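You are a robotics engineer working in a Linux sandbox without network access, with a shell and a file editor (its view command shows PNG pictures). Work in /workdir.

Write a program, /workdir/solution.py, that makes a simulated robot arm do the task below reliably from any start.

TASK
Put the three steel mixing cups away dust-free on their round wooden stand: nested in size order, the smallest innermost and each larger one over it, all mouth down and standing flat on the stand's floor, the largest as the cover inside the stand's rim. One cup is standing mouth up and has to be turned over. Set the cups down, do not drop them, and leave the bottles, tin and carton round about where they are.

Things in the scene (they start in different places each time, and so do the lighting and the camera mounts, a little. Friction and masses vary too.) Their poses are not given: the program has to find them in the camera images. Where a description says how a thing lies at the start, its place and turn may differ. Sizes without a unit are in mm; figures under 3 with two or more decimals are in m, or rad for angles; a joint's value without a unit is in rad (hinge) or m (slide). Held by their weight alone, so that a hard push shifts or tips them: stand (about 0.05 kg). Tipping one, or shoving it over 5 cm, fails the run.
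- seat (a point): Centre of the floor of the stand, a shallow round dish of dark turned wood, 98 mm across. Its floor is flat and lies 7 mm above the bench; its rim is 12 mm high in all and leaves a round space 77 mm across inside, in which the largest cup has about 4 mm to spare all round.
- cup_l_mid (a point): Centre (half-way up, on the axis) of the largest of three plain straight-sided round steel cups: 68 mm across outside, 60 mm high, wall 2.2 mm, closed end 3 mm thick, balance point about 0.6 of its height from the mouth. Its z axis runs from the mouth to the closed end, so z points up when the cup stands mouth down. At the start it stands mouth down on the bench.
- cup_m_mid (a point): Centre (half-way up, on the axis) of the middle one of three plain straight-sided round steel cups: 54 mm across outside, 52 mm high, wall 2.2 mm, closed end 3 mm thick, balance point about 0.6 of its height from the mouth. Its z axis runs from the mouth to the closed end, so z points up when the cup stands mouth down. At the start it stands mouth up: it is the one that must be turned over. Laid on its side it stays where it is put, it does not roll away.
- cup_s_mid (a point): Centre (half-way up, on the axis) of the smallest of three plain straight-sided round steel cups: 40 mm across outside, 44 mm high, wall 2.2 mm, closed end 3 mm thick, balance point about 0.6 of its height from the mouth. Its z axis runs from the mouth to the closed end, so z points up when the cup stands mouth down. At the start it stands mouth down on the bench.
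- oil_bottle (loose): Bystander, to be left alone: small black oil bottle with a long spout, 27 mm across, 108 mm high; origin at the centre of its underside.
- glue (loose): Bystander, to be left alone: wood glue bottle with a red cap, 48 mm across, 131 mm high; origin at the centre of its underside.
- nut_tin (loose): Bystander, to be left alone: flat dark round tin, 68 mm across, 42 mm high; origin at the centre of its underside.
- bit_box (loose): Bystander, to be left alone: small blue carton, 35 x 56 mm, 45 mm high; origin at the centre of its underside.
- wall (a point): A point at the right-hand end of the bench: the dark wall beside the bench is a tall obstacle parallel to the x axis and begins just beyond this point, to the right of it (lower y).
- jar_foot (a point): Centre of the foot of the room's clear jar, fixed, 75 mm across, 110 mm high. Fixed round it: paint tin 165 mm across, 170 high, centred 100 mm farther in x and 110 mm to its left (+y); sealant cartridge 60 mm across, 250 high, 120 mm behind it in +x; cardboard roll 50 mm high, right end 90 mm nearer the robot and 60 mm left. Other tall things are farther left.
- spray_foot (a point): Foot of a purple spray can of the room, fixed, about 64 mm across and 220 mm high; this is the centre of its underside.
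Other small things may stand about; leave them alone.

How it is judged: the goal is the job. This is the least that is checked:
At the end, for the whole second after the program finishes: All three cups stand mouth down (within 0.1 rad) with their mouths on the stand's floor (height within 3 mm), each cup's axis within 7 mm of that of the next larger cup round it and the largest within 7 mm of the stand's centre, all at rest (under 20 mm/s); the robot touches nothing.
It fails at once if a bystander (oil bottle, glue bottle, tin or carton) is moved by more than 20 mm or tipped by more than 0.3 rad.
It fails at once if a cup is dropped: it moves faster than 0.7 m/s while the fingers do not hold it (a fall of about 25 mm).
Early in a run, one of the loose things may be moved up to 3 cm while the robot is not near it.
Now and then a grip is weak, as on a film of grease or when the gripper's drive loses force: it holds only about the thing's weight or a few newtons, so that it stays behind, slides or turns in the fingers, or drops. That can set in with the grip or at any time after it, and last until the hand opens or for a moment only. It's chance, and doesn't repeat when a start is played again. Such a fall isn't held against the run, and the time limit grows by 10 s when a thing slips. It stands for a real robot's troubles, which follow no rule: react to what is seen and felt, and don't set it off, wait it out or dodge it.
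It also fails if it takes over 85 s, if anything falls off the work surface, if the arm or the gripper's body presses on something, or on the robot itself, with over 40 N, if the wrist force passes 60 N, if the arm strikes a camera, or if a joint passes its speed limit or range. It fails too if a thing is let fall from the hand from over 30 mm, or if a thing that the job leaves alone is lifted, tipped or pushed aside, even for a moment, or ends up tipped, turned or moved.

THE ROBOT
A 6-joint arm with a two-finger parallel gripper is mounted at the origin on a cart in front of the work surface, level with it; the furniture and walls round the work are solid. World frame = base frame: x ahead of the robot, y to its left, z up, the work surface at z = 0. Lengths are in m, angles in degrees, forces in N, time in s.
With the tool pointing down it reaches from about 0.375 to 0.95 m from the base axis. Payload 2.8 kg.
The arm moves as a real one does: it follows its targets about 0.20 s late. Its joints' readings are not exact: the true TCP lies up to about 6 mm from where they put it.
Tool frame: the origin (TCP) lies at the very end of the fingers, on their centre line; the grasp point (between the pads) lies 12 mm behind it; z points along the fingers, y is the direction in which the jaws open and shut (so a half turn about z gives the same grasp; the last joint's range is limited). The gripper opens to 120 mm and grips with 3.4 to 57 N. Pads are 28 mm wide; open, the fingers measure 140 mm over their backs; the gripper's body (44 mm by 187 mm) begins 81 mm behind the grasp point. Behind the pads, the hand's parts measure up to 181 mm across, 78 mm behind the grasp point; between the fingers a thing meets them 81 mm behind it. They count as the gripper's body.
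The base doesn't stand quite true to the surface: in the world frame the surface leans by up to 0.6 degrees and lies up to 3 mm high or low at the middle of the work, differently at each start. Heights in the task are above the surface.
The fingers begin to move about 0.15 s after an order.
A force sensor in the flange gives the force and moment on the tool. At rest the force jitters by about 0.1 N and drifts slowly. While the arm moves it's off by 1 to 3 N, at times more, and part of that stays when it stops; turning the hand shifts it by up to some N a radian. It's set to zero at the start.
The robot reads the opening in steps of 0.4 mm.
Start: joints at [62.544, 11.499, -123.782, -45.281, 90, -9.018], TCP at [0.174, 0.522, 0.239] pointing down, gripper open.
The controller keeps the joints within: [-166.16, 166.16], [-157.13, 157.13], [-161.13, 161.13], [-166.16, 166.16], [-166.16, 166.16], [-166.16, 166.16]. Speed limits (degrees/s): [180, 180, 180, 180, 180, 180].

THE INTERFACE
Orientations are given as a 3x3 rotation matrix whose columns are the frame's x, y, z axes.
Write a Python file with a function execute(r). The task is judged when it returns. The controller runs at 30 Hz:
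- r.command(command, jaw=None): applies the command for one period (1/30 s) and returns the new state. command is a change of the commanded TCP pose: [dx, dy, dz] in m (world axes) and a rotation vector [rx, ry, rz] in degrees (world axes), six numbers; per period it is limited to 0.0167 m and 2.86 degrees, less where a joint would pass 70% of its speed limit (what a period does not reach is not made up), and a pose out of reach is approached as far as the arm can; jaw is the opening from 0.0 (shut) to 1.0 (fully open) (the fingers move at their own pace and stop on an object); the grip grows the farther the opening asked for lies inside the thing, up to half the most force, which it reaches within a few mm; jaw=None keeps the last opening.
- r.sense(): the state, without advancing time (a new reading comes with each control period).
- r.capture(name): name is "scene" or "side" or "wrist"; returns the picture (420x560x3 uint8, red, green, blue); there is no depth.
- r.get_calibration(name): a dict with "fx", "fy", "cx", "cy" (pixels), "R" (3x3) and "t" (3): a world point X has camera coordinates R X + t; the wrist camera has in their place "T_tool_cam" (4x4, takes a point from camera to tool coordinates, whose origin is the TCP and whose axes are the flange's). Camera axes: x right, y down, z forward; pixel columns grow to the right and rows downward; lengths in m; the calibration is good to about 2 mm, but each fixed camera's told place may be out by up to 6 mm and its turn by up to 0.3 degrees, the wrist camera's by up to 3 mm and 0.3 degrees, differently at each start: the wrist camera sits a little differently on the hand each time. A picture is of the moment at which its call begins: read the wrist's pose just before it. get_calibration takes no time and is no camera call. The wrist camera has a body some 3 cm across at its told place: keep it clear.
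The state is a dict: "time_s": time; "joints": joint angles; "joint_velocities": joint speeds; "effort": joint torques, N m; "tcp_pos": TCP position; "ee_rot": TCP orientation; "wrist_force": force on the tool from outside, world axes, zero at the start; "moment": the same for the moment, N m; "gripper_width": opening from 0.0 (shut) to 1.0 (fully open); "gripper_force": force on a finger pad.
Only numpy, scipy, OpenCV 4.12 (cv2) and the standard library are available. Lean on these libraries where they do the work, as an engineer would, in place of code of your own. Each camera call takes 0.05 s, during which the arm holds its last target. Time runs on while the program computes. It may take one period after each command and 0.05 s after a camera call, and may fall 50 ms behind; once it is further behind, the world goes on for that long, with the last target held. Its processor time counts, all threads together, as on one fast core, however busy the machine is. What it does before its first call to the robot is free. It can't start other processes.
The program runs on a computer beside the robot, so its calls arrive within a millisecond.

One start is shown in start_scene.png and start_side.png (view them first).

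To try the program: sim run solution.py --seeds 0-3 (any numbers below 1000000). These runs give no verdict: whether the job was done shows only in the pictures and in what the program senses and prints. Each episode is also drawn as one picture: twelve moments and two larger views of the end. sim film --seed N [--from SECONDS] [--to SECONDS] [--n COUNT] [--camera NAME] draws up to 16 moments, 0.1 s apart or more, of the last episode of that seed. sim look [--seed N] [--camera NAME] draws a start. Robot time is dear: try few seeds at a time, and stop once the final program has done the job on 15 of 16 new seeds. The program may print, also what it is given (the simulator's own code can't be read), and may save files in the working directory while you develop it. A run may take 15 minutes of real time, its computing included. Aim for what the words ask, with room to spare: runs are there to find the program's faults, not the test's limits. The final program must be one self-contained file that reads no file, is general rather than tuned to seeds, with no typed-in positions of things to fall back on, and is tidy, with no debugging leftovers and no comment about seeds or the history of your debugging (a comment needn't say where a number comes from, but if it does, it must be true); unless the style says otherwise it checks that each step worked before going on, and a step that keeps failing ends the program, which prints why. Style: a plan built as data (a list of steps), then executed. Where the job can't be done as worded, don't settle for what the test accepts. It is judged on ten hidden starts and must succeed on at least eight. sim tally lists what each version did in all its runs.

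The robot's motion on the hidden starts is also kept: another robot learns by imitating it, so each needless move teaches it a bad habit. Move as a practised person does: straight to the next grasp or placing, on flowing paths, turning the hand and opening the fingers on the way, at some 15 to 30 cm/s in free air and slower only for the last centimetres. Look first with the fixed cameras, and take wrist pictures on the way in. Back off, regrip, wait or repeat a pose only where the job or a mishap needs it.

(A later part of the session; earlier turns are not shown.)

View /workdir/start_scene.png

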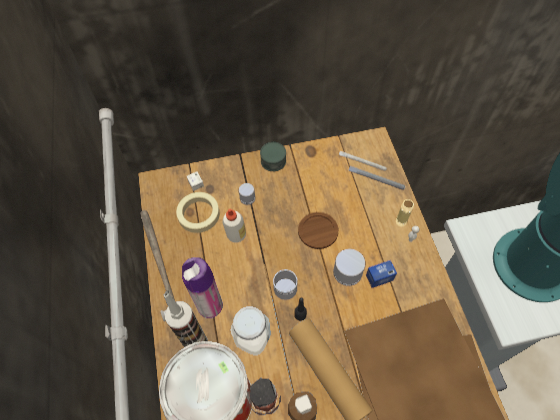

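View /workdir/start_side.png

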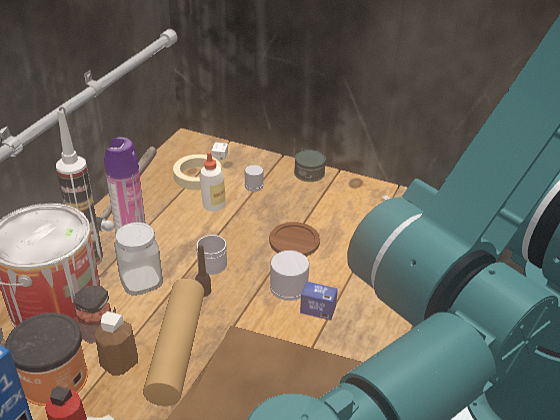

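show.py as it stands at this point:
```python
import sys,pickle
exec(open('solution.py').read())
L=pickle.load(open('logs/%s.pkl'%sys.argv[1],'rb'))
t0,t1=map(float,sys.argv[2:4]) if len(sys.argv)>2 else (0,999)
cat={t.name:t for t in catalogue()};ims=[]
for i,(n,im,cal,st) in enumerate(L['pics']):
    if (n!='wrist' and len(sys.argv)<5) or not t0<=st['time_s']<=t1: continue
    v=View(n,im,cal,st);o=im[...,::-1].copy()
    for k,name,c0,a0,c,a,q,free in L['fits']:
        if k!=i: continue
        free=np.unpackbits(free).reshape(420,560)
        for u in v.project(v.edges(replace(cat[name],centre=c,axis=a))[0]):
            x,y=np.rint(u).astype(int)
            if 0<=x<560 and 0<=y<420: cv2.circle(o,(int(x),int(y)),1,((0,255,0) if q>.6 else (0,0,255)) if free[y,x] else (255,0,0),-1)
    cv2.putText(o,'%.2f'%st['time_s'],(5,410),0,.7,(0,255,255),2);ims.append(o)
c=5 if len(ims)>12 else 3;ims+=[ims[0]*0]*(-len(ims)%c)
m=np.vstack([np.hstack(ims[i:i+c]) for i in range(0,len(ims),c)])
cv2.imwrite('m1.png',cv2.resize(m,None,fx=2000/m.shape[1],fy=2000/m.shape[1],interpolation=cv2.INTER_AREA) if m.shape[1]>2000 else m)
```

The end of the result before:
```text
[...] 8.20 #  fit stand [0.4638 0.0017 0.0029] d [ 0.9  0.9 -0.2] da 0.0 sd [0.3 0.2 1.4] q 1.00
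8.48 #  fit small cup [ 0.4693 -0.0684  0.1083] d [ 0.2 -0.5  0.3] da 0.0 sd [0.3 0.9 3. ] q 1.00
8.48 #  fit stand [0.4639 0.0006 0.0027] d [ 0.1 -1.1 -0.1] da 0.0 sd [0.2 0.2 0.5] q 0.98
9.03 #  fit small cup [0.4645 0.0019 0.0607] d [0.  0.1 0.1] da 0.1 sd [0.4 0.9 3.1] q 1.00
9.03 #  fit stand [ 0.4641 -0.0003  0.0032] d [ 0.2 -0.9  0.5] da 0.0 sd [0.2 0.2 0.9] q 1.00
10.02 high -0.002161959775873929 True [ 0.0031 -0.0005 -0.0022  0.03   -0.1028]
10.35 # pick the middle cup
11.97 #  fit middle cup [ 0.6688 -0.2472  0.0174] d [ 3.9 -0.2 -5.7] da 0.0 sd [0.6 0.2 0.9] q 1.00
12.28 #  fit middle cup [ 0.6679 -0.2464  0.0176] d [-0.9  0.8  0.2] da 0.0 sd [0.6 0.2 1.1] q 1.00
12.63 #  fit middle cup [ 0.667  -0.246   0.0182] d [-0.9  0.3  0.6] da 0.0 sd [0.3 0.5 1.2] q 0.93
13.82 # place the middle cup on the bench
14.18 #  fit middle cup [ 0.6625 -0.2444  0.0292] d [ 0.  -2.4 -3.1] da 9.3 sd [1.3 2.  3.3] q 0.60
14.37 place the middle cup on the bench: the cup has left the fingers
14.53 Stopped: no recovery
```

```bash
cd /workdir; python3 show.py 3154; cat > ticks.py <<'E'
import sys,pickle
exec(open('solution.py').read())
np.set_printoptions(precision=1,suppress=True,linewidth=200,floatmode='fixed')
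L=pickle.load(open('logs/%s.pkl'%sys.argv[1],'rb'));t0,t1=map(float,sys.argv[2:4]);k=int(sys.argv[4]) if len(sys.argv)>4 else 1
for p,j,s,lead in L['ticks'][::k]:
    if t0<=s['time_s']<=t1:
        rot=s['ee_rot'];yaw=p[3]+wrap(bearing(rot[:,1])+90-p[3]);a=np.r_[s['tcp_pos'],yaw,pitch_of(-rot[:,2],yaw)]
        m=[1e3,1e3,1e3,1,1]
        print('%.2f'%s['time_s'],p*m,(a-p)*m,'F',s['wrist_force'],'M',s['moment']*100,'j %.1f w %.1f g %.1f'%(j*120,s['gripper_width']*120,s['gripper_force']))
E
python3 ticks.py 3154 5.4 6.9 2;python3 ticks.py 3154 8.8 10.5;  python3 ticks.py 3154 12.8 15
```

View /workdir/m1.png

```text
5.50 [ 496.7 -418.0   48.7   90.0    0.0] [-0.8 -1.3 18.6 -0.2  0.0] F [1.0 0.0 0.8] M [-3.1 -2.0 -1.1] j 62.0 w 62.0 g 0.0
5.57 [ 496.7 -418.0   37.7   90.0    0.0] [-0.8 -1.8 21.1 -0.2  0.1] F [1.7 2.0 0.7] M [ 4.9  4.2 -1.0] j 62.0 w 62.0 g 0.0
5.63 [ 496.7 -418.0   30.5   90.0    0.0] [ 0.9 -3.4 22.1 -0.1 -0.2] F [1.8 1.6 1.8] M [ 2.7 -3.2 -1.1] j 62.0 w 62.0 g 0.0
5.70 [ 496.7 -418.0   25.0   90.0    0.0] [ 1.4 -4.2 19.3 -0.1 -0.2] F [0.6 0.3 0.6] M [-0.2 -0.9 -0.8] j 62.0 w 62.0 g 0.0
5.77 [ 496.7 -418.0   19.7   90.0    0.0] [ 1.0 -3.6 15.9 -0.1 -0.2] F [0.6 1.5 0.0] M [ 3.9 -0.1 -1.0] j 62.0 w 62.0 g 0.0
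5.83 [ 496.7 -418.0   14.4   90.0    0.0] [ 1.0 -3.7 14.5 -0.1 -0.2] F [1.1 1.7 0.7] M [ 4.2  0.4 -0.6] j 62.0 w 62.0 g 0.0
5.90 [ 496.7 -418.0   10.4   90.0    0.0] [ 1.5 -4.2 12.9 -0.1 -0.3] F [0.3 2.0 0.8] M [ 2.2 -0.4  0.3] j 62.0 w 62.0 g 0.0
5.97 [ 496.7 -418.0   10.4   90.0    0.0] [ 1.7 -4.3  7.7 -0.1 -0.3] F [0.0 1.2 0.7] M [ 3.3 -2.4  0.1] j 62.0 w 62.0 g 0.0
6.03 [ 496.7 -418.0   10.4   90.0    0.0] [ 0.7 -3.5  2.9 -0.1 -0.2] F [1.1 0.5 1.2] M [ 3.4  0.1 -1.7] j 62.0 w 62.0 g 0.0
6.10 [ 496.7 -418.0   10.4   90.0    0.0] [ 0.4 -2.9  1.0 -0.1 -0.1] F [1.0 1.9 0.2] M [ 4.4 -0.4 -0.1] j 32.0 w 62.0 g 0.0
6.17 [ 496.7 -418.0   10.4   90.0    0.0] [ 0.9 -3.6  1.7 -0.1 -0.2] F [0.5 0.7 0.9] M [-0.2  0.7 -0.8] j 32.0 w 62.0 g 0.0
6.23 [ 496.7 -418.0   10.4   90.0    0.0] [ 0.9 -3.5  1.6 -0.1 -0.2] F [0.7 1.8 0.4] M [ 2.7 -0.7 -0.5] j 32.0 w 55.7 g 0.0
6.30 [ 496.7 -418.0   10.4   90.0    0.0] [ 1.2 -3.1  1.5 -0.1 -0.2] F [1.6 2.2 0.4] M [ 10.4 -14.2   1.0] j 32.0 w 40.7 g 0.1
6.37 [ 496.7 -418.0   10.4   90.0    0.0] [ 1.4 -2.9  1.6 -0.0 -0.2] F [ 0.4  0.7 -0.7] M [-0.2  3.6 -0.1] j 32.0 w 39.6 g 28.4
6.43 [ 496.7 -418.0   10.4   90.0    0.0] [ 1.6 -2.6  1.6 -0.0 -0.2] F [1.5 1.8 0.2] M [ 1.6 -5.9  0.5] j 32.0 w 39.6 g 28.4
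6.50 [ 496.7 -418.0   12.7   90.0    0.0] [ 1.4 -2.2 -0.8  0.0 -0.2] F [ 1.8 -0.0  1.3] M [-17.0  -5.4  -1.5] j 32.0 w 39.6 g 28.5
6.57 [ 496.7 -418.0   18.1   90.0    0.0] [ 1.2 -1.9 -6.3  0.0 -0.2] F [ 2.9 -0.2  3.2] M [-34.5 -24.3  -1.4] j 32.0 w 39.6 g 28.5
6.63 [ 496.7 -418.0   26.7   90.0    0.0] [  0.1  -0.4 -14.8   0.0  -0.1] F [3.0 0.1 1.8] M [-19.0 -20.5  -1.5] j 32.0 w 39.6 g 28.4
6.70 [ 496.7 -417.9   38.3   90.0   -0.0] [ -3.0   3.1 -25.6   0.1   0.4] F [-0.3  0.3 -1.3] M [ 6.3  2.3 -0.7] j 32.0 w 39.6 g 28.4
6.77 [ 496.6 -416.5   53.0   90.0   -0.0] [ -4.0   3.1 -34.2   0.0   0.6] F [ 0.8  1.3 -1.3] M [ 3.4  1.7 -1.4] j 32.0 w 39.6 g 28.4
6.88 [ 497.6 -412.5   66.3   90.0   -0.5] [ -3.3  -0.4 -27.2   0.0   0.9] F [ 1.0  1.3 -1.1] M [-1.7  3.1 -1.2] j 32.0 w 39.6 g 28.4
8.80 [466.7  -3.4  59.8  90.0  -1.5] [  0.5 -10.4  22.5   0.2   0.1] F [1.1 1.1 0.1] M [ 9.6 -0.7  0.1] j 32.0 w 39.2 g 28.5
8.83 [466.7  -2.8  56.7  90.0  -1.5] [ 0.7 -7.7 22.0  0.2  0.1] F [1.5 1.2 0.6] M [ 7.6 -4.3 -0.5] j 32.0 w 39.2 g 28.5
8.87 [466.7  -2.3  54.0  90.0  -1.5] [ 0.4 -5.3 20.8  0.2  0.1] F [0.3 1.3 0.2] M [ 9.6 -1.2  0.1] j 32.0 w 39.2 g 28.5
8.90 [466.6  -2.1  51.6  90.0  -1.5] [-0.1 -3.1 19.2  0.2  0.1] F [ 0.5  1.0 -0.7] M [ 8.4  0.3 -1.9] j 32.0 w 39.2 g 28.5
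8.93 [466.6  -1.9  49.4  90.0  -1.5] [-0.5 -1.3 17.6  0.2  0.1] F [ 0.1  1.7 -1.6] M [ 7.4  2.9 -1.5] j 32.0 w 39.2 g 28.5
8.97 [466.6  -1.8  47.5  90.0  -1.5] [-0.5  0.0 16.1  0.2  0.1] F [ 0.4  1.4 -0.7] M [ 8.3  3.9 -1.9] j 32.0 w 39.2 g 28.5
9.00 [466.6  -1.7  45.8  90.0  -1.5] [ 0.1  0.9 14.9  0.2  0.1] F [ 1.0  1.3 -0.3] M [ 8.5 -1.1 -1.0] j 32.0 w 39.2 g 28.5
9.03 [466.6  -1.7  44.1  90.0  -1.5] [ 0.6  1.2 13.9  0.2  0.1] F [ 1.3  1.4 -0.3] M [ 6.8 -1.4  0.0] j 32.0 w 39.2 g 28.5
9.12 [466.8  -2.7  42.8  90.0  -1.6] [1.3 2.5 9.3 0.1 0.2] F [0.4 1.0 0.5] M [6.7 0.6 0.3] j 32.0 w 39.2 g 28.5
9.15 [466.8  -2.7  41.2  90.0  -1.6] [1.7 2.4 8.9 0.1 0.2] F [1.6 1.1 0.6] M [ 5.5 -0.9 -3.1] j 32.0 w 39.2 g 28.5
9.18 [466.8  -2.7  39.5  90.0  -1.6] [2.0 2.1 8.8 0.1 0.1] F [ 1.3  1.7 -0.0] M [ 2.3  1.3 -1.9] j 32.0 w 39.2 g 28.5
9.22 [466.8  -2.7  38.1  90.0  -1.6] [2.5 1.9 8.9 0.1 0.1] F [0.9 1.8 0.6] M [6.0 1.2 0.2] j 32.0 w 39.2 g 28.5
9.25 [466.8  -2.7  36.7  90.0  -1.6] [3.1 1.6 8.9 0.1 0.0] F [1.4 1.9 0.4] M [ 4.8 -1.9  0.0] j 32.0 w 39.2 g 28.5
9.28 [466.8  -2.7  35.4  90.0  -1.6] [ 3.4  1.4  8.6  0.1 -0.0] F [1.0 2.2 0.4] M [ 4.1 -1.3  0.0] j 32.0 w 39.2 g 28.5
9.32 [466.8  -2.7  34.3  90.0  -1.6] [ 3.6  1.3  8.1  0.1 -0.0] F [0.9 1.8 0.4] M [ 5.2  0.1 -0.9] j 32.0 w 39.2 g 28.5
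9.35 [466.8  -2.7  33.2  90.0  -1.6] [ 3.6  1.3  7.5  0.1 -0.0] F [0.8 1.3 0.4] M [ 5.5 -0.5 -0.1] j 32.0 w 39.2 g 28.5
9.38 [466.8  -2.7  32.2  90.0  -1.6] [ 3.5  1.3  6.8  0.1 -0.0] F [ 0.2  1.2 -0.3] M [ 3.8  1.1 -0.4] j 32.0 w 39.2 g 28.5
9.42 [466.8  -2.7  31.4  90.0  -1.6] [ 3.5  1.2  6.1  0.1 -0.0] F [ 0.9  1.4 -0.3] M [ 3.3  0.6 -0.5] j 32.0 w 39.2 g 28.5
9.45 [466.8  -2.7  30.5  90.0  -1.6] [ 3.4  1.3  5.5  0.1 -0.0] F [1.2 1.2 0.3] M [ 4.4  0.4 -2.2] j 32.0 w 39.2 g 28.5
9.48 [466.8  -2.7  29.7  90.0  -1.6] [ 3.3  1.3  5.0  0.1 -0.0] F [1.4 1.2 0.0] M [ 4.0  0.2 -1.7] j 32.0 w 39.2 g 28.5
9.52 [466.8  -2.7  28.8  90.0  -1.6] [ 3.2  1.3  4.6  0.1 -0.0] F [0.9 1.8 0.6] M [ 5.4  0.3 -1.3] j 32.0 w 39.2 g 28.5
9.55 [466.8  -2.7  28.0  90.0  -1.6] [ 3.1  1.2  4.3  0.1 -0.0] F [1.3 2.1 0.4] M [ 4.4 -0.4 -1.5] j 32.0 w 39.2 g 28.5
9.58 [466.8  -2.7  27.2  90.0  -1.6] [ 3.0  1.3  4.1  0.1 -0.0] F [0.5 2.5 0.6] M [ 8.4 -0.1 -0.5] j 32.0 w 39.2 g 28.5
9.62 [466.8  -2.7  26.3  90.0  -1.6] [ 2.9  1.0  3.9  0.1 -0.0] F [0.8 1.8 0.7] M [ 5.7 -0.2  0.1] j 32.0 w 39.2 g 28.5
9.65 [466.8  -2.7  25.5  90.0  -1.6] [ 2.9  0.7  3.8  0.0 -0.0] F [1.4 1.1 0.6] M [ 3.5 -0.9 -2.2] j 32.0 w 39.2 g 28.5
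9.68 [466.8  -2.7  24.7  90.0  -1.6] [ 2.9  0.6  3.7  0.0 -0.0] F [1.5 1.4 0.3] M [ 5.7 -0.4 -1.9] j 32.0 w 39.2 g 28.5
9.72 [466.8  -2.7  23.8  90.0  -1.6] [ 2.9  0.4  3.7  0.0 -0.0] F [1.0 1.8 0.6] M [ 5.6  0.6 -0.3] j 32.0 w 39.2 g 28.5
9.75 [466.8  -2.7  23.0  90.0  -1.6] [ 2.9  0.3  3.7  0.0 -0.0] F [0.6 1.6 1.2] M [5.7 0.3 1.0] j 32.0 w 39.2 g 28.5
9.78 [466.8  -2.7  22.2  90.0  -1.6] [ 3.0  0.1  3.6  0.0 -0.0] F [0.3 0.8 0.4] M [4.3 0.5 1.3] j 32.0 w 39.2 g 28.5
9.82 [466.8  -2.7  21.3  90.0  -1.6] [ 2.9  0.0  3.6  0.0 -0.0] F [0.8 1.4 0.5] M [ 4.4  0.0 -0.2] j 32.0 w 39.2 g 28.5
9.85 [466.8  -2.7  20.5  90.0  -1.6] [ 3.0 -0.1  3.6 -0.0 -0.0] F [0.5 1.2 0.3] M [ 4.7 -0.3 -0.6] j 32.0 w 39.2 g 28.5
9.88 [466.8  -2.7  19.7  90.0  -1.6] [ 3.0 -0.1  3.6 -0.0 -0.0] F [ 0.7  1.3 -0.1] M [ 3.1  0.4 -0.3] j 32.0 w 39.2 g 28.5
9.92 [466.8  -2.7  18.8  90.0  -1.6] [ 3.0 -0.2  3.6 -0.0 -0.0] F [ 0.4  1.4 -0.1] M [ 4.9  1.4 -0.4] j 32.0 w 39.2 g 28.5
9.95 [466.8  -2.7  18.0  90.0  -1.6] [ 3.1 -0.3  3.6  0.0 -0.1] F [-1.3  1.3  5.0] M [10.9 58.7  1.0] j 32.0 w 39.2 g 28.5
9.98 [466.8  -2.7  17.2  90.0  -1.6] [ 3.1 -0.5  4.2  0.0 -0.1] F [-6.1  2.0 14.3] M [ 33.0 176.7   1.9] j 32.0 w 39.2 g 28.5
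10.02 [469.9  -3.2  21.4  90.0  -1.7] [ 0.1 -0.1 -0.2  0.0 -0.1] F [-9.2  2.6 21.3] M [ 34.0 255.5   1.1] j 32.0 w 39.2 g 28.6
10.05 [469.9  -3.2  21.4  90.0  -1.7] [ 0.4 -0.3 -0.5 -0.0 -0.1] F [-9.9  2.8 28.2] M [ 37.8 301.2  -6.4] j 32.0 w 39.2 g 28.7
10.08 [469.9  -3.2  21.4  90.0  -1.7] [ 0.4 -0.4 -0.6 -0.0 -0.1] F [-9.6  2.6 28.5] M [ 40.5 279.9  -7.7] j 32.0 w 39.2 g 28.7
10.12 [469.9  -3.2  21.4  90.0  -1.7] [ 0.4 -0.4 -0.6 -0.0 -0.1] F [-10.8   2.6  24.3] M [ 37.9 305.7  -8.6] j 32.0 w 39.2 g 28.7
10.15 [469.9  -3.2  21.4  90.0  -1.7] [ 0.4 -0.4 -0.6 -0.0 -0.1] F [-11.3   3.1  28.7] M [ 45.8 321.0 -10.6] j 62.0 w 39.2 g 28.7
10.18 [469.9  -3.2  21.4  90.0  -1.7] [ 0.4 -0.4 -0.6 -0.0 -0.1] F [-10.0   3.3  26.7] M [ 50.1 292.6  -9.1] j 62.0 w 39.2 g 28.7
10.22 [469.9  -3.2  21.4  90.0  -1.7] [ 0.4 -0.4 -0.6 -0.0 -0.1] F [-8.3  2.4 23.3] M [ 38.7 257.7  -9.4] j 62.0 w 39.2 g 28.6
10.25 [469.9  -3.2  21.4  90.0  -1.7] [ 0.4 -0.4 -0.6 -0.0 -0.1] F [-7.8  2.2 21.5] M [ 35.3 234.3  -7.1] j 62.0 w 39.2 g 28.6
10.28 [469.9  -3.2  21.4  90.0  -1.7] [ 0.4 -0.3 -0.9 -0.0 -0.1] F [1.2 0.9 2.4] M [ 3.3  3.3 -1.3] j 62.0 w 40.4 g 0.0
10.32 [469.9  -3.2  21.4  90.0  -1.7] [ 0.2 -0.3 -2.0 -0.0 -0.0] F [2.4 1.2 0.8] M [ 5.5 -9.6 -0.4] j 62.0 w 45.6 g 0.0
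10.35 [469.9  -3.2  21.4  90.0  -1.7] [-0.5 -0.4 -2.3 -0.0 -0.0] F [0.2 0.6 0.7] M [ 3.0  7.6 -1.0] j 62.0 w 52.7 g 0.0
10.38 [469.9  -3.2  22.2  90.0  -1.7] [-0.2 -0.1 -2.9 -0.0  0.0] F [1.3 1.5 1.2] M [ 7.3 -0.8 -0.6] j 62.0 w 57.6 g 0.0
10.42 [469.9  -3.2  23.8  90.0  -1.7] [-0.2 -0.1 -4.4 -0.0  0.0] F [1.7 1.8 0.8] M [ 6.3 -5.0 -1.0] j 62.0 w 59.8 g 0.0
10.45 [469.9  -3.2  26.1  90.0  -1.7] [-0.7 -0.3 -6.7 -0.0  0.0] F [1.0 1.6 1.3] M [ 3.1  4.2 -1.7] j 62.0 w 60.9 g 0.0
10.48 [469.9  -3.2  29.2  90.0  -1.7] [-0.8 -0.3 -9.4 -0.0  0.0] F [1.5 1.8 0.8] M [ 5.4  1.1 -1.0] j 62.0 w 61.3 g 0.0
12.82 [ 669.5 -241.7   50.9   60.0   45.0] [-3.3 -1.2 18.5  0.2 -0.6] F [-0.1 -0.9 -1.0] M [-50.1  31.3  -0.7] j 76.0 w 75.9 g 0.0
12.85 [ 669.5 -241.7   47.3   60.0   45.0] [-2.1 -1.4 19.1  0.1 -0.4] F [-0.4  0.1 -0.8] M [-48.8  27.5   0.4] j 76.0 w 75.9 g 0.0
12.88 [ 669.5 -241.7   44.1   60.0   45.0] [-1.2 -1.7 19.0  0.1 -0.3] F [-0.1 -0.8 -1.0] M [-47.9  28.5  -1.2] j 76.0 w 75.9 g 0.0
12.92 [ 669.5 -241.7   41.1   60.0   45.0] [-0.6 -2.1 18.4  0.0 -0.3] F [-0.4 -0.7 -0.4] M [-50.0  29.7  -0.4] j 76.0 w 75.9 g 0.0
12.95 [ 669.5 -241.7   38.3   60.0   45.0] [-0.1 -2.4 17.4 -0.0 -0.3] F [-0.7 -1.0 -0.4] M [-51.9  31.1  -0.2] j 76.0 w 75.9 g 0.0
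12.98 [ 669.5 -241.7   35.6   60.0   45.0] [ 0.3 -2.7 16.4 -0.0 -0.2] F [ 0.0 -2.5 -1.2] M [-51.6  31.7  -2.1] j 76.0 w 75.9 g 0.0
13.02 [ 669.5 -241.7   33.0   60.0   45.0] [ 0.7 -2.7 15.6 -0.0 -0.2] F [-1.4 -1.3 -0.9] M [-50.9  30.2  -0.1] j 76.0 w 75.9 g 0.0
13.05 [ 669.5 -241.7   30.3   60.0   45.0] [ 1.0 -2.8 14.9 -0.0 -0.2] F [-1.2  0.0 -1.0] M [-51.5  30.2   0.8] j 76.0 w 75.9 g 0.0
13.08 [ 669.5 -241.7   27.6   60.0   45.0] [ 1.2 -3.0 14.4 -0.0 -0.2] F [-0.9  0.1 -1.4] M [-50.7  31.3   0.4] j 76.0 w 75.9 g 0.0
13.12 [ 669.5 -241.7   25.0   60.0   45.0] [ 1.4 -3.2 14.1 -0.1 -0.2] F [-0.9 -0.6 -1.1] M [-51.6  31.6  -0.4] j 76.0 w 75.9 g 0.0
13.15 [ 669.5 -241.7   22.3   60.0   45.0] [ 1.6 -3.3 14.0 -0.1 -0.2] F [-1.2 -0.7 -0.5] M [-50.1  29.1  -0.1] j 76.0 w 75.9 g 0.0
13.18 [ 669.5 -241.7   19.6   60.0   45.0] [ 1.9 -3.3 13.9 -0.1 -0.2] F [-1.0 -0.4 -1.2] M [-52.3  31.4   1.1] j 76.0 w 75.9 g 0.0
13.22 [ 669.5 -241.7   17.0   60.0   45.0] [ 2.2 -3.1 13.8 -0.0 -0.1] F [-0.0 -1.1 -0.4] M [-51.3  29.4   0.3] j 76.0 w 75.9 g 0.0
13.25 [ 669.5 -241.7   14.5   60.0   45.0] [ 2.4 -2.8 13.6 -0.0 -0.1] F [ 0.6  0.5 -0.5] M [-50.2  29.8  -0.8] j 76.0 w 75.9 g 0.0
13.28 [ 669.5 -241.7   13.2   60.0   45.0] [ 2.5 -2.6 12.1 -0.0 -0.1] F [-0.1  0.2 -0.9] M [-51.0  30.5   0.6] j 76.0 w 75.9 g 0.0
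13.32 [ 669.5 -241.7   13.2   60.0   45.0] [ 2.6 -2.6  9.5  0.0 -0.1] F [-0.2  0.1 -0.9] M [-51.4  30.2  -0.3] j 76.0 w 75.9 g 0.0
13.35 [ 669.5 -241.7   13.2   60.0   45.0] [ 2.6 -2.5  6.8  0.0 -0.1] F [-0.1 -1.0 -0.9] M [-51.0  29.7  -1.3] j 76.0 w 75.9 g 0.0
13.38 [ 669.5 -241.7   13.2   60.0   45.0] [ 2.3 -2.2  4.3  0.0 -0.1] F [-0.6 -0.8 -1.5] M [-53.1  29.6  -2.6] j 76.0 w 75.9 g 0.0
13.42 [ 669.5 -241.7   13.2   60.0   45.0] [ 1.7 -1.7  2.2  0.0 -0.1] F [-1.0 -1.0 -1.9] M [-54.1  32.3   0.1] j 76.0 w 75.9 g 0.0
13.45 [ 669.5 -241.7   13.2   60.0   45.0] [ 1.2 -1.2  0.8  0.0 -0.1] F [-1.1 -0.6 -1.5] M [-53.4  35.6   3.5] j 46.0 w 75.9 g 0.0
13.48 [ 669.5 -241.7   13.2   60.0   45.0] [ 1.1 -1.0  0.4  0.0 -0.1] F [-0.7 -0.3 -1.7] M [-53.1  34.7   2.0] j 46.0 w 75.9 g 0.0
13.52 [ 669.5 -241.7   13.2   60.0   45.0] [ 1.4 -1.2  0.7  0.0 -0.1] F [-0.6 -0.1 -1.3] M [-51.7  31.7   0.2] j 46.0 w 75.9 g 0.0
13.55 [ 669.5 -241.7   13.2   60.0   45.0] [ 1.8 -1.4  1.2  0.0 -0.1] F [-0.2 -0.4 -1.2] M [-50.1  30.8   0.7] j 46.0 w 75.9 g 0.0
13.58 [ 669.5 -241.7   13.2   60.0   45.0] [ 2.0 -1.5  1.4  0.0 -0.0] F [-0.8 -1.3 -1.2] M [-50.0  27.7  -2.2] j 46.0 w 74.8 g 0.0
13.62 [ 669.5 -241.7   13.2   60.0   45.0] [ 1.7 -1.4  1.1  0.0 -0.1] F [-1.2 -1.0 -2.0] M [-51.3  30.9   0.2] j 46.0 w 69.9 g 0.0
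13.65 [ 669.5 -241.7   13.2   60.0   45.0] [ 1.5 -1.2  0.7  0.0 -0.0] F [-0.5 -0.6 -2.1] M [-52.2  33.6   1.6] j 46.0 w 62.4 g 0.0
13.68 [ 669.5 -241.7   13.2   60.0   45.0] [ 1.5 -1.1  0.8  0.0 -0.0] F [-0.5 -0.7 -2.2] M [-54.8  30.6  -0.5] j 46.0 w 54.6 g 0.2
13.72 [ 669.5 -241.7   13.2   60.0   45.0] [ 1.5 -1.4  0.8  0.0 -0.1] F [-1.2 -0.7 -3.3] M [-69.4  42.1   1.1] j 46.0 w 53.8 g 28.4
13.75 [ 669.5 -241.7   13.2   60.0   45.0] [ 1.5 -1.3  0.9  0.0 -0.1] F [-0.4 -0.2 -2.5] M [-65.1  37.3  -0.8] j 46.0 w 53.8 g 28.4
13.78 [ 669.5 -241.7   13.2   60.0   45.0] [ 1.5 -1.3  0.8  0.0 -0.1] F [-0.5 -0.7 -2.5] M [-59.8  35.7  -2.7] j 46.0 w 53.8 g 28.4
13.82 [ 669.5 -241.7   13.2   60.0   45.0] [ 1.5 -1.3  0.8  0.0 -0.1] F [-0.1 -0.4 -3.3] M [-63.3  36.2  -2.1] j 46.0 w 53.8 g 28.4
13.85 [ 669.5 -241.7   14.0   60.0   45.0] [ 1.5 -1.3  0.0  0.0 -0.1] F [-0.6 -0.3 -3.1] M [-65.1  40.9   1.2] j 46.0 w 53.8 g 28.4
13.88 [ 669.5 -241.7   15.5   60.0   45.0] [ 1.5 -1.3 -1.5 -0.0 -0.1] F [-1.3 -0.7 -1.9] M [-45.5  51.6   6.6] j 46.0 w 53.4 g 28.5
13.92 [ 669.5 -241.7   17.9   60.0   45.0] [ 1.5 -1.2 -3.8 -0.0 -0.0] F [-1.0 -0.3 -2.1] M [-49.7  38.0   0.6] j 46.0 w 53.4 g 10.0
13.95 [ 669.5 -241.7   21.0   60.0   45.0] [ 1.3 -0.9 -6.9 -0.0 -0.0] F [-0.7 -1.2 -1.1] M [-53.0  26.2  -8.2] j 46.0 w 53.4 g 7.2
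13.98 [ 669.5 -241.7   24.9   60.0   45.0] [  0.8  -0.3 -10.9  -0.0   0.0] F [ 0.7 -1.6 -0.6] M [-54.6  12.1 -20.8] j 46.0 w 53.4 g 6.6
14.02 [ 669.5 -241.7   29.5   60.0   45.0] [ -0.3   0.4 -15.6  -0.0   0.0] F [ 0.6 -1.7 -2.4] M [-61.2  23.0 -14.2] j 46.0 w 53.4 g 6.5
14.05 [ 669.5 -241.7   35.0   60.0   45.0] [ -1.7   1.5 -20.6  -0.0   0.0] F [-0.4 -1.4 -2.5] M [-67.9  37.0  -2.9] j 46.0 w 53.4 g 6.5
14.08 [ 669.3 -241.8   41.2   60.0   44.9] [ -2.5   2.5 -25.1   0.0   0.2] F [-0.0 -0.8 -3.3] M [-65.5  38.0  -2.9] j 46.0 w 53.4 g 6.5
14.12 [ 668.5 -242.1   47.3   59.9   44.6] [ -2.1   3.3 -28.2   0.2   0.5] F [-0.2 -0.4 -3.7] M [-63.0  35.1  -2.7] j 46.0 w 53.4 g 6.5
14.15 [ 667.0 -242.6   52.1   59.7   44.0] [ -0.7   3.8 -28.9   0.3   1.2] F [ 0.3 -0.8 -3.2] M [-62.5  35.5  -2.3] j 46.0 w 53.4 g 6.5
14.18 [ 665.2 -243.1   56.0   59.4   43.2] [  1.2   4.2 -27.8   0.5   1.9] F [ 1.0 -1.4 -2.7] M [-58.7  45.3   4.5] j 46.0 w 53.4 g 6.5
14.27 [ 664.1 -242.2   57.7   59.1   41.8] [  2.8   2.6 -15.2   0.7   2.8] F [-1.4 -1.1 -1.9] M [-54.1  39.0   6.4] j 46.0 w 53.4 g 6.5
14.30 [ 661.5 -242.6   60.5   58.7   40.2] [  5.7   2.9 -12.7   1.0   4.0] F [-0.6 -0.9 -1.6] M [-47.2  34.3   3.2] j 46.0 w 53.1 g 6.4
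14.33 [ 658.4 -243.6   63.1   58.3   38.3] [  8.4   3.9 -11.6   1.3   5.4] F [-1.4 -2.6  1.0] M [-49.3  23.9  -4.4] j 46.0 w 51.2 g 5.8
14.37 [ 654.7 -244.8   65.3   57.8   36.3] [ 10.8   5.0 -11.4   1.7   6.8] F [-0.5 -2.0 -1.2] M [-61.7  15.8 -15.0] j 46.0 w 48.6 g 0.5
14.40 [ 651.8 -245.8   66.7   57.4   34.6] [ 12.0   6.4 -10.9   1.9   7.6] F [-0.7 -1.0 -1.3] M [-52.4  28.3  -1.3] j 46.0 w 47.5 g 0.0
14.43 [ 649.6 -246.5   67.5   57.1   33.2] [ 12.2   7.9 -10.0   2.0   8.0] F [-1.0 -0.4 -3.0] M [-50.5  31.7   0.2] j 46.0 w 46.7 g 0.0
14.47 [ 648.2 -247.0   68.0   56.9   32.1] [11.6  8.9 -8.3  2.0  7.8] F [-0.6  0.6 -2.3] M [-45.3  31.3   0.8] j 46.0 w 46.3 g 0.0
14.50 [ 647.6 -247.2   68.2   56.8   31.3] [10.4  9.0 -6.0  1.8  7.2] F [-1.3  0.6 -2.8] M [-44.2  29.1   2.1] j 46.0 w 46.3 g 0.0
14.53 [ 647.6 -247.2   68.2   56.8   30.8] [ 8.6  8.5 -3.5  1.5  6.4] F [-0.7 -0.1 -1.2] M [-41.4  27.7   0.2] j 46.0 w 46.0 g 0.0
```

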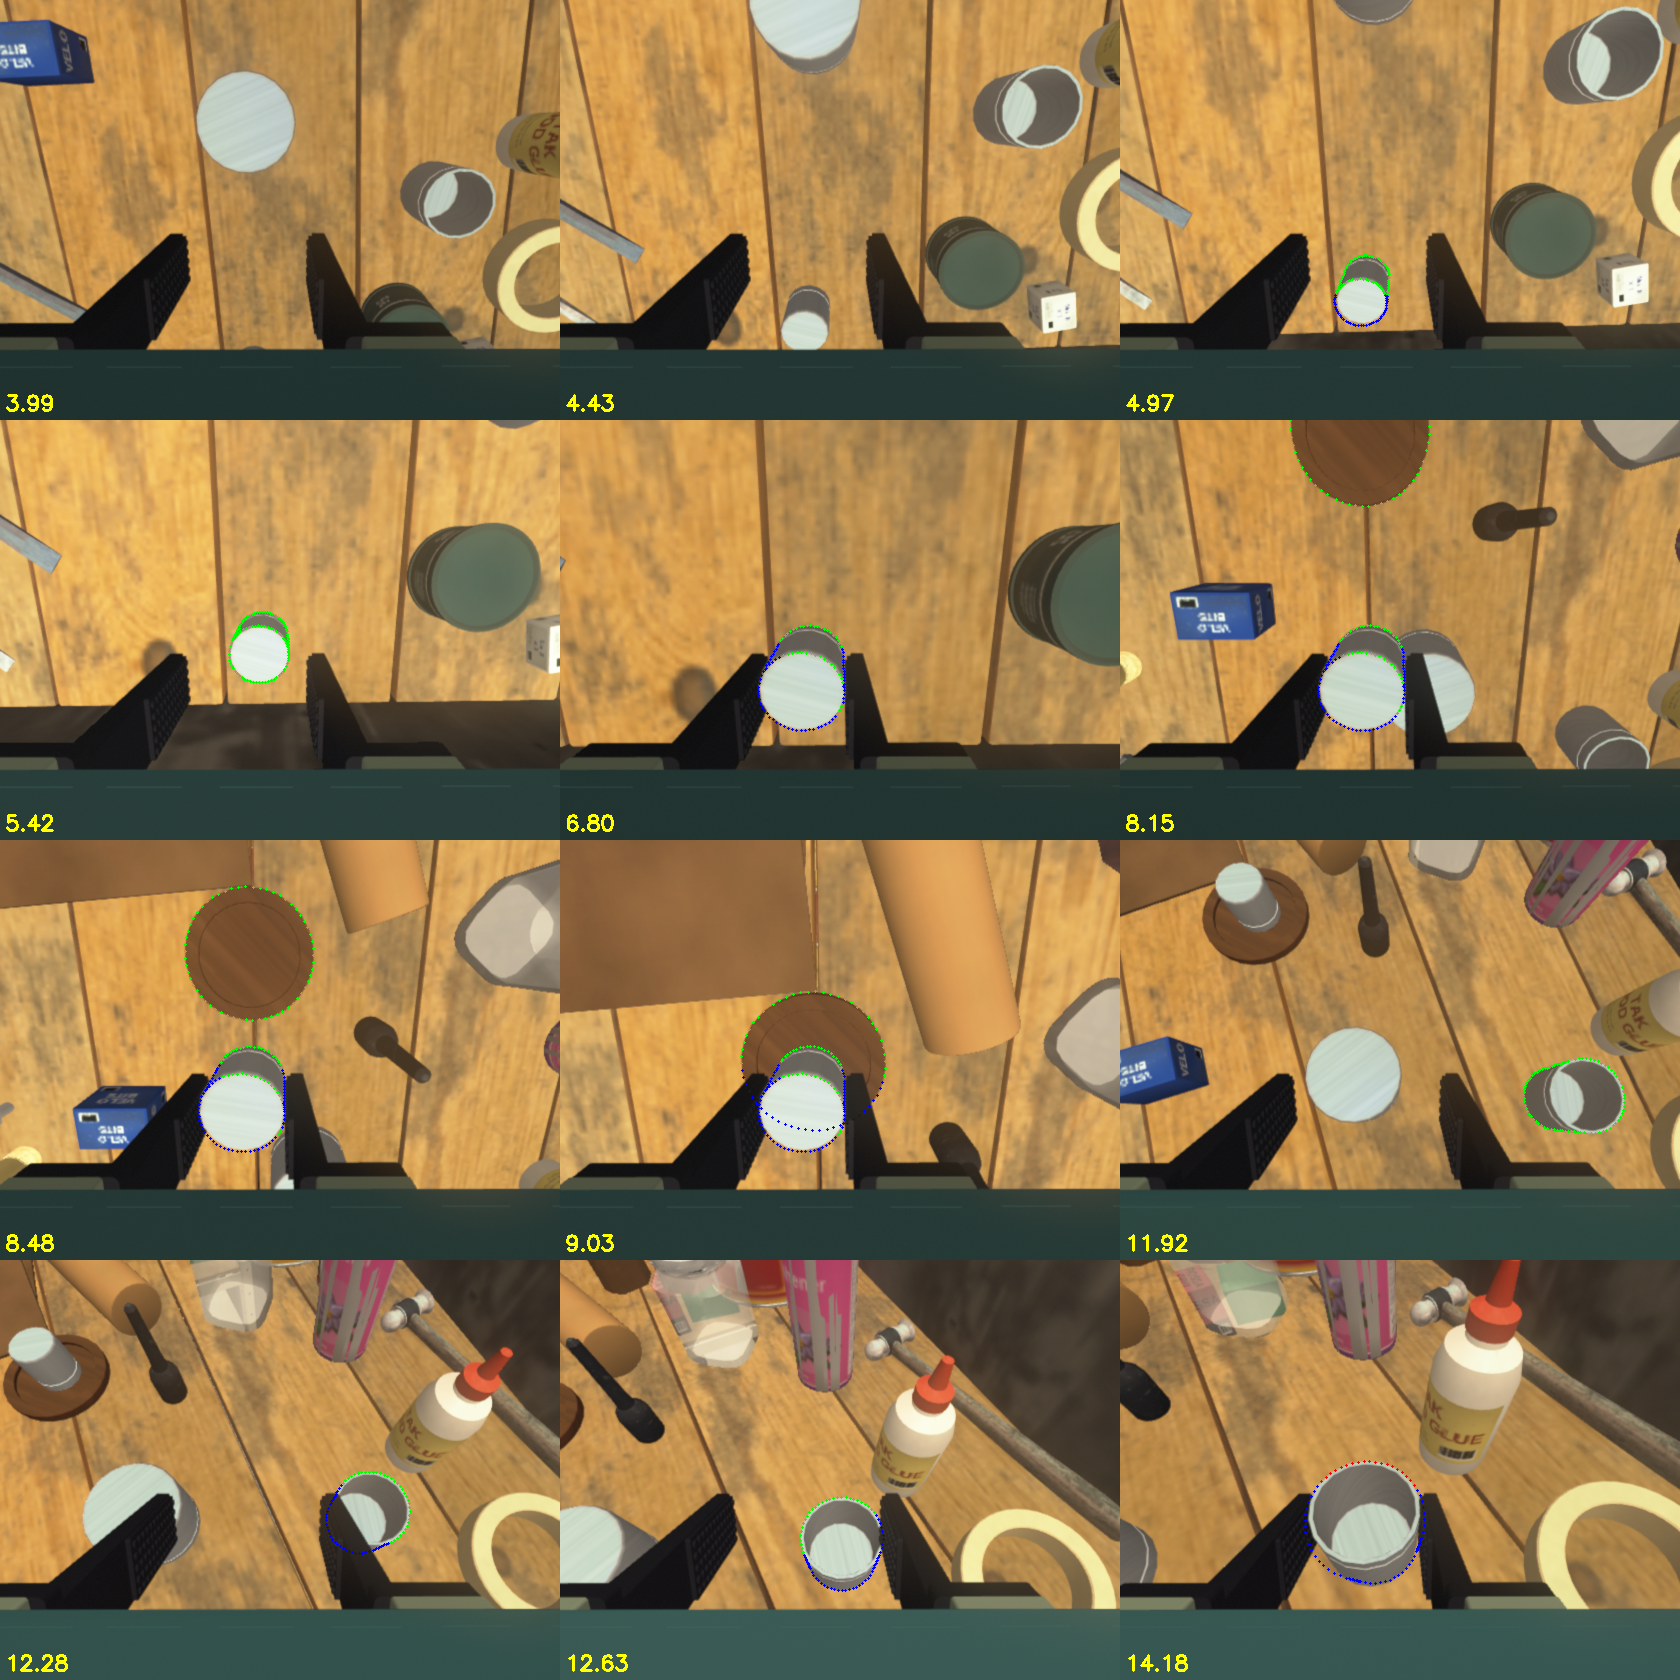

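```bash
cd /workdir; cat > dyn2.py <<'E'
import sys,pickle
exec(open('solution.py').read())
L=pickle.load(open('logs/%s.pkl'%sys.argv[1],'rb'));t0,t1=map(float,sys.argv[2:4])
K=[k for k in L['ticks'] if t0<k[2]['time_s']<t1]
T=np.array([k[2]['time_s'] for k in K]);Q=np.array([k[2]['joints'] for k in K]);Qd=inverse_kinematics(np.array([k[0] for k in K]));Ld=np.array([k[3] for k in K]);E=np.array([k[2]['effort'] for k in K])
from scipy.signal import lfilter
tt=np.arange(T[0]-1/30,T[-1],.001)
def model(U,d=.1,tau=.1):
    u=U[np.clip(np.searchsorted(T-1/30,tt-d+1/60,'right')-1,0,None)]-U[0];a=np.exp(-.001/tau)
    return np.interp(T,tt,lfilter([1-a],[1,-a],u))+U[0]
im=np.full((1250,1900,3),255,'u1')
for j in range(5):
    y0=125+250*j
    for g in(-.5,0,.5):cv2.line(im,(0,int(y0+g*140)),(1900,int(y0+g*140)),(200,200,200))
    for y,c in(((Q[:,j]-model(Qd[:,j]))*140,(0,0,255)),((Q[:,j]-model(Qd[:,j]+Ld[:,j]))*140,(0,160,0)),(Ld[:,j]*140,(0,0,0)),(np.gradient(Qd[:,j])*30*3,(255,0,0))):
        cv2.polylines(im,[np.c_[(T-t0)/(t1-t0)*1900,y0-y].astype('i4')],False,c)
for t in np.arange(np.ceil(t0),t1):cv2.putText(im,'%d'%t,(int((t-t0)/(t1-t0)*1900),1240),0,.6,(0,0,0))
cv2.imwrite('m1.png',im)
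E
python3 dyn2.py 3154 0 14.6
```

View /workdir/m1.png

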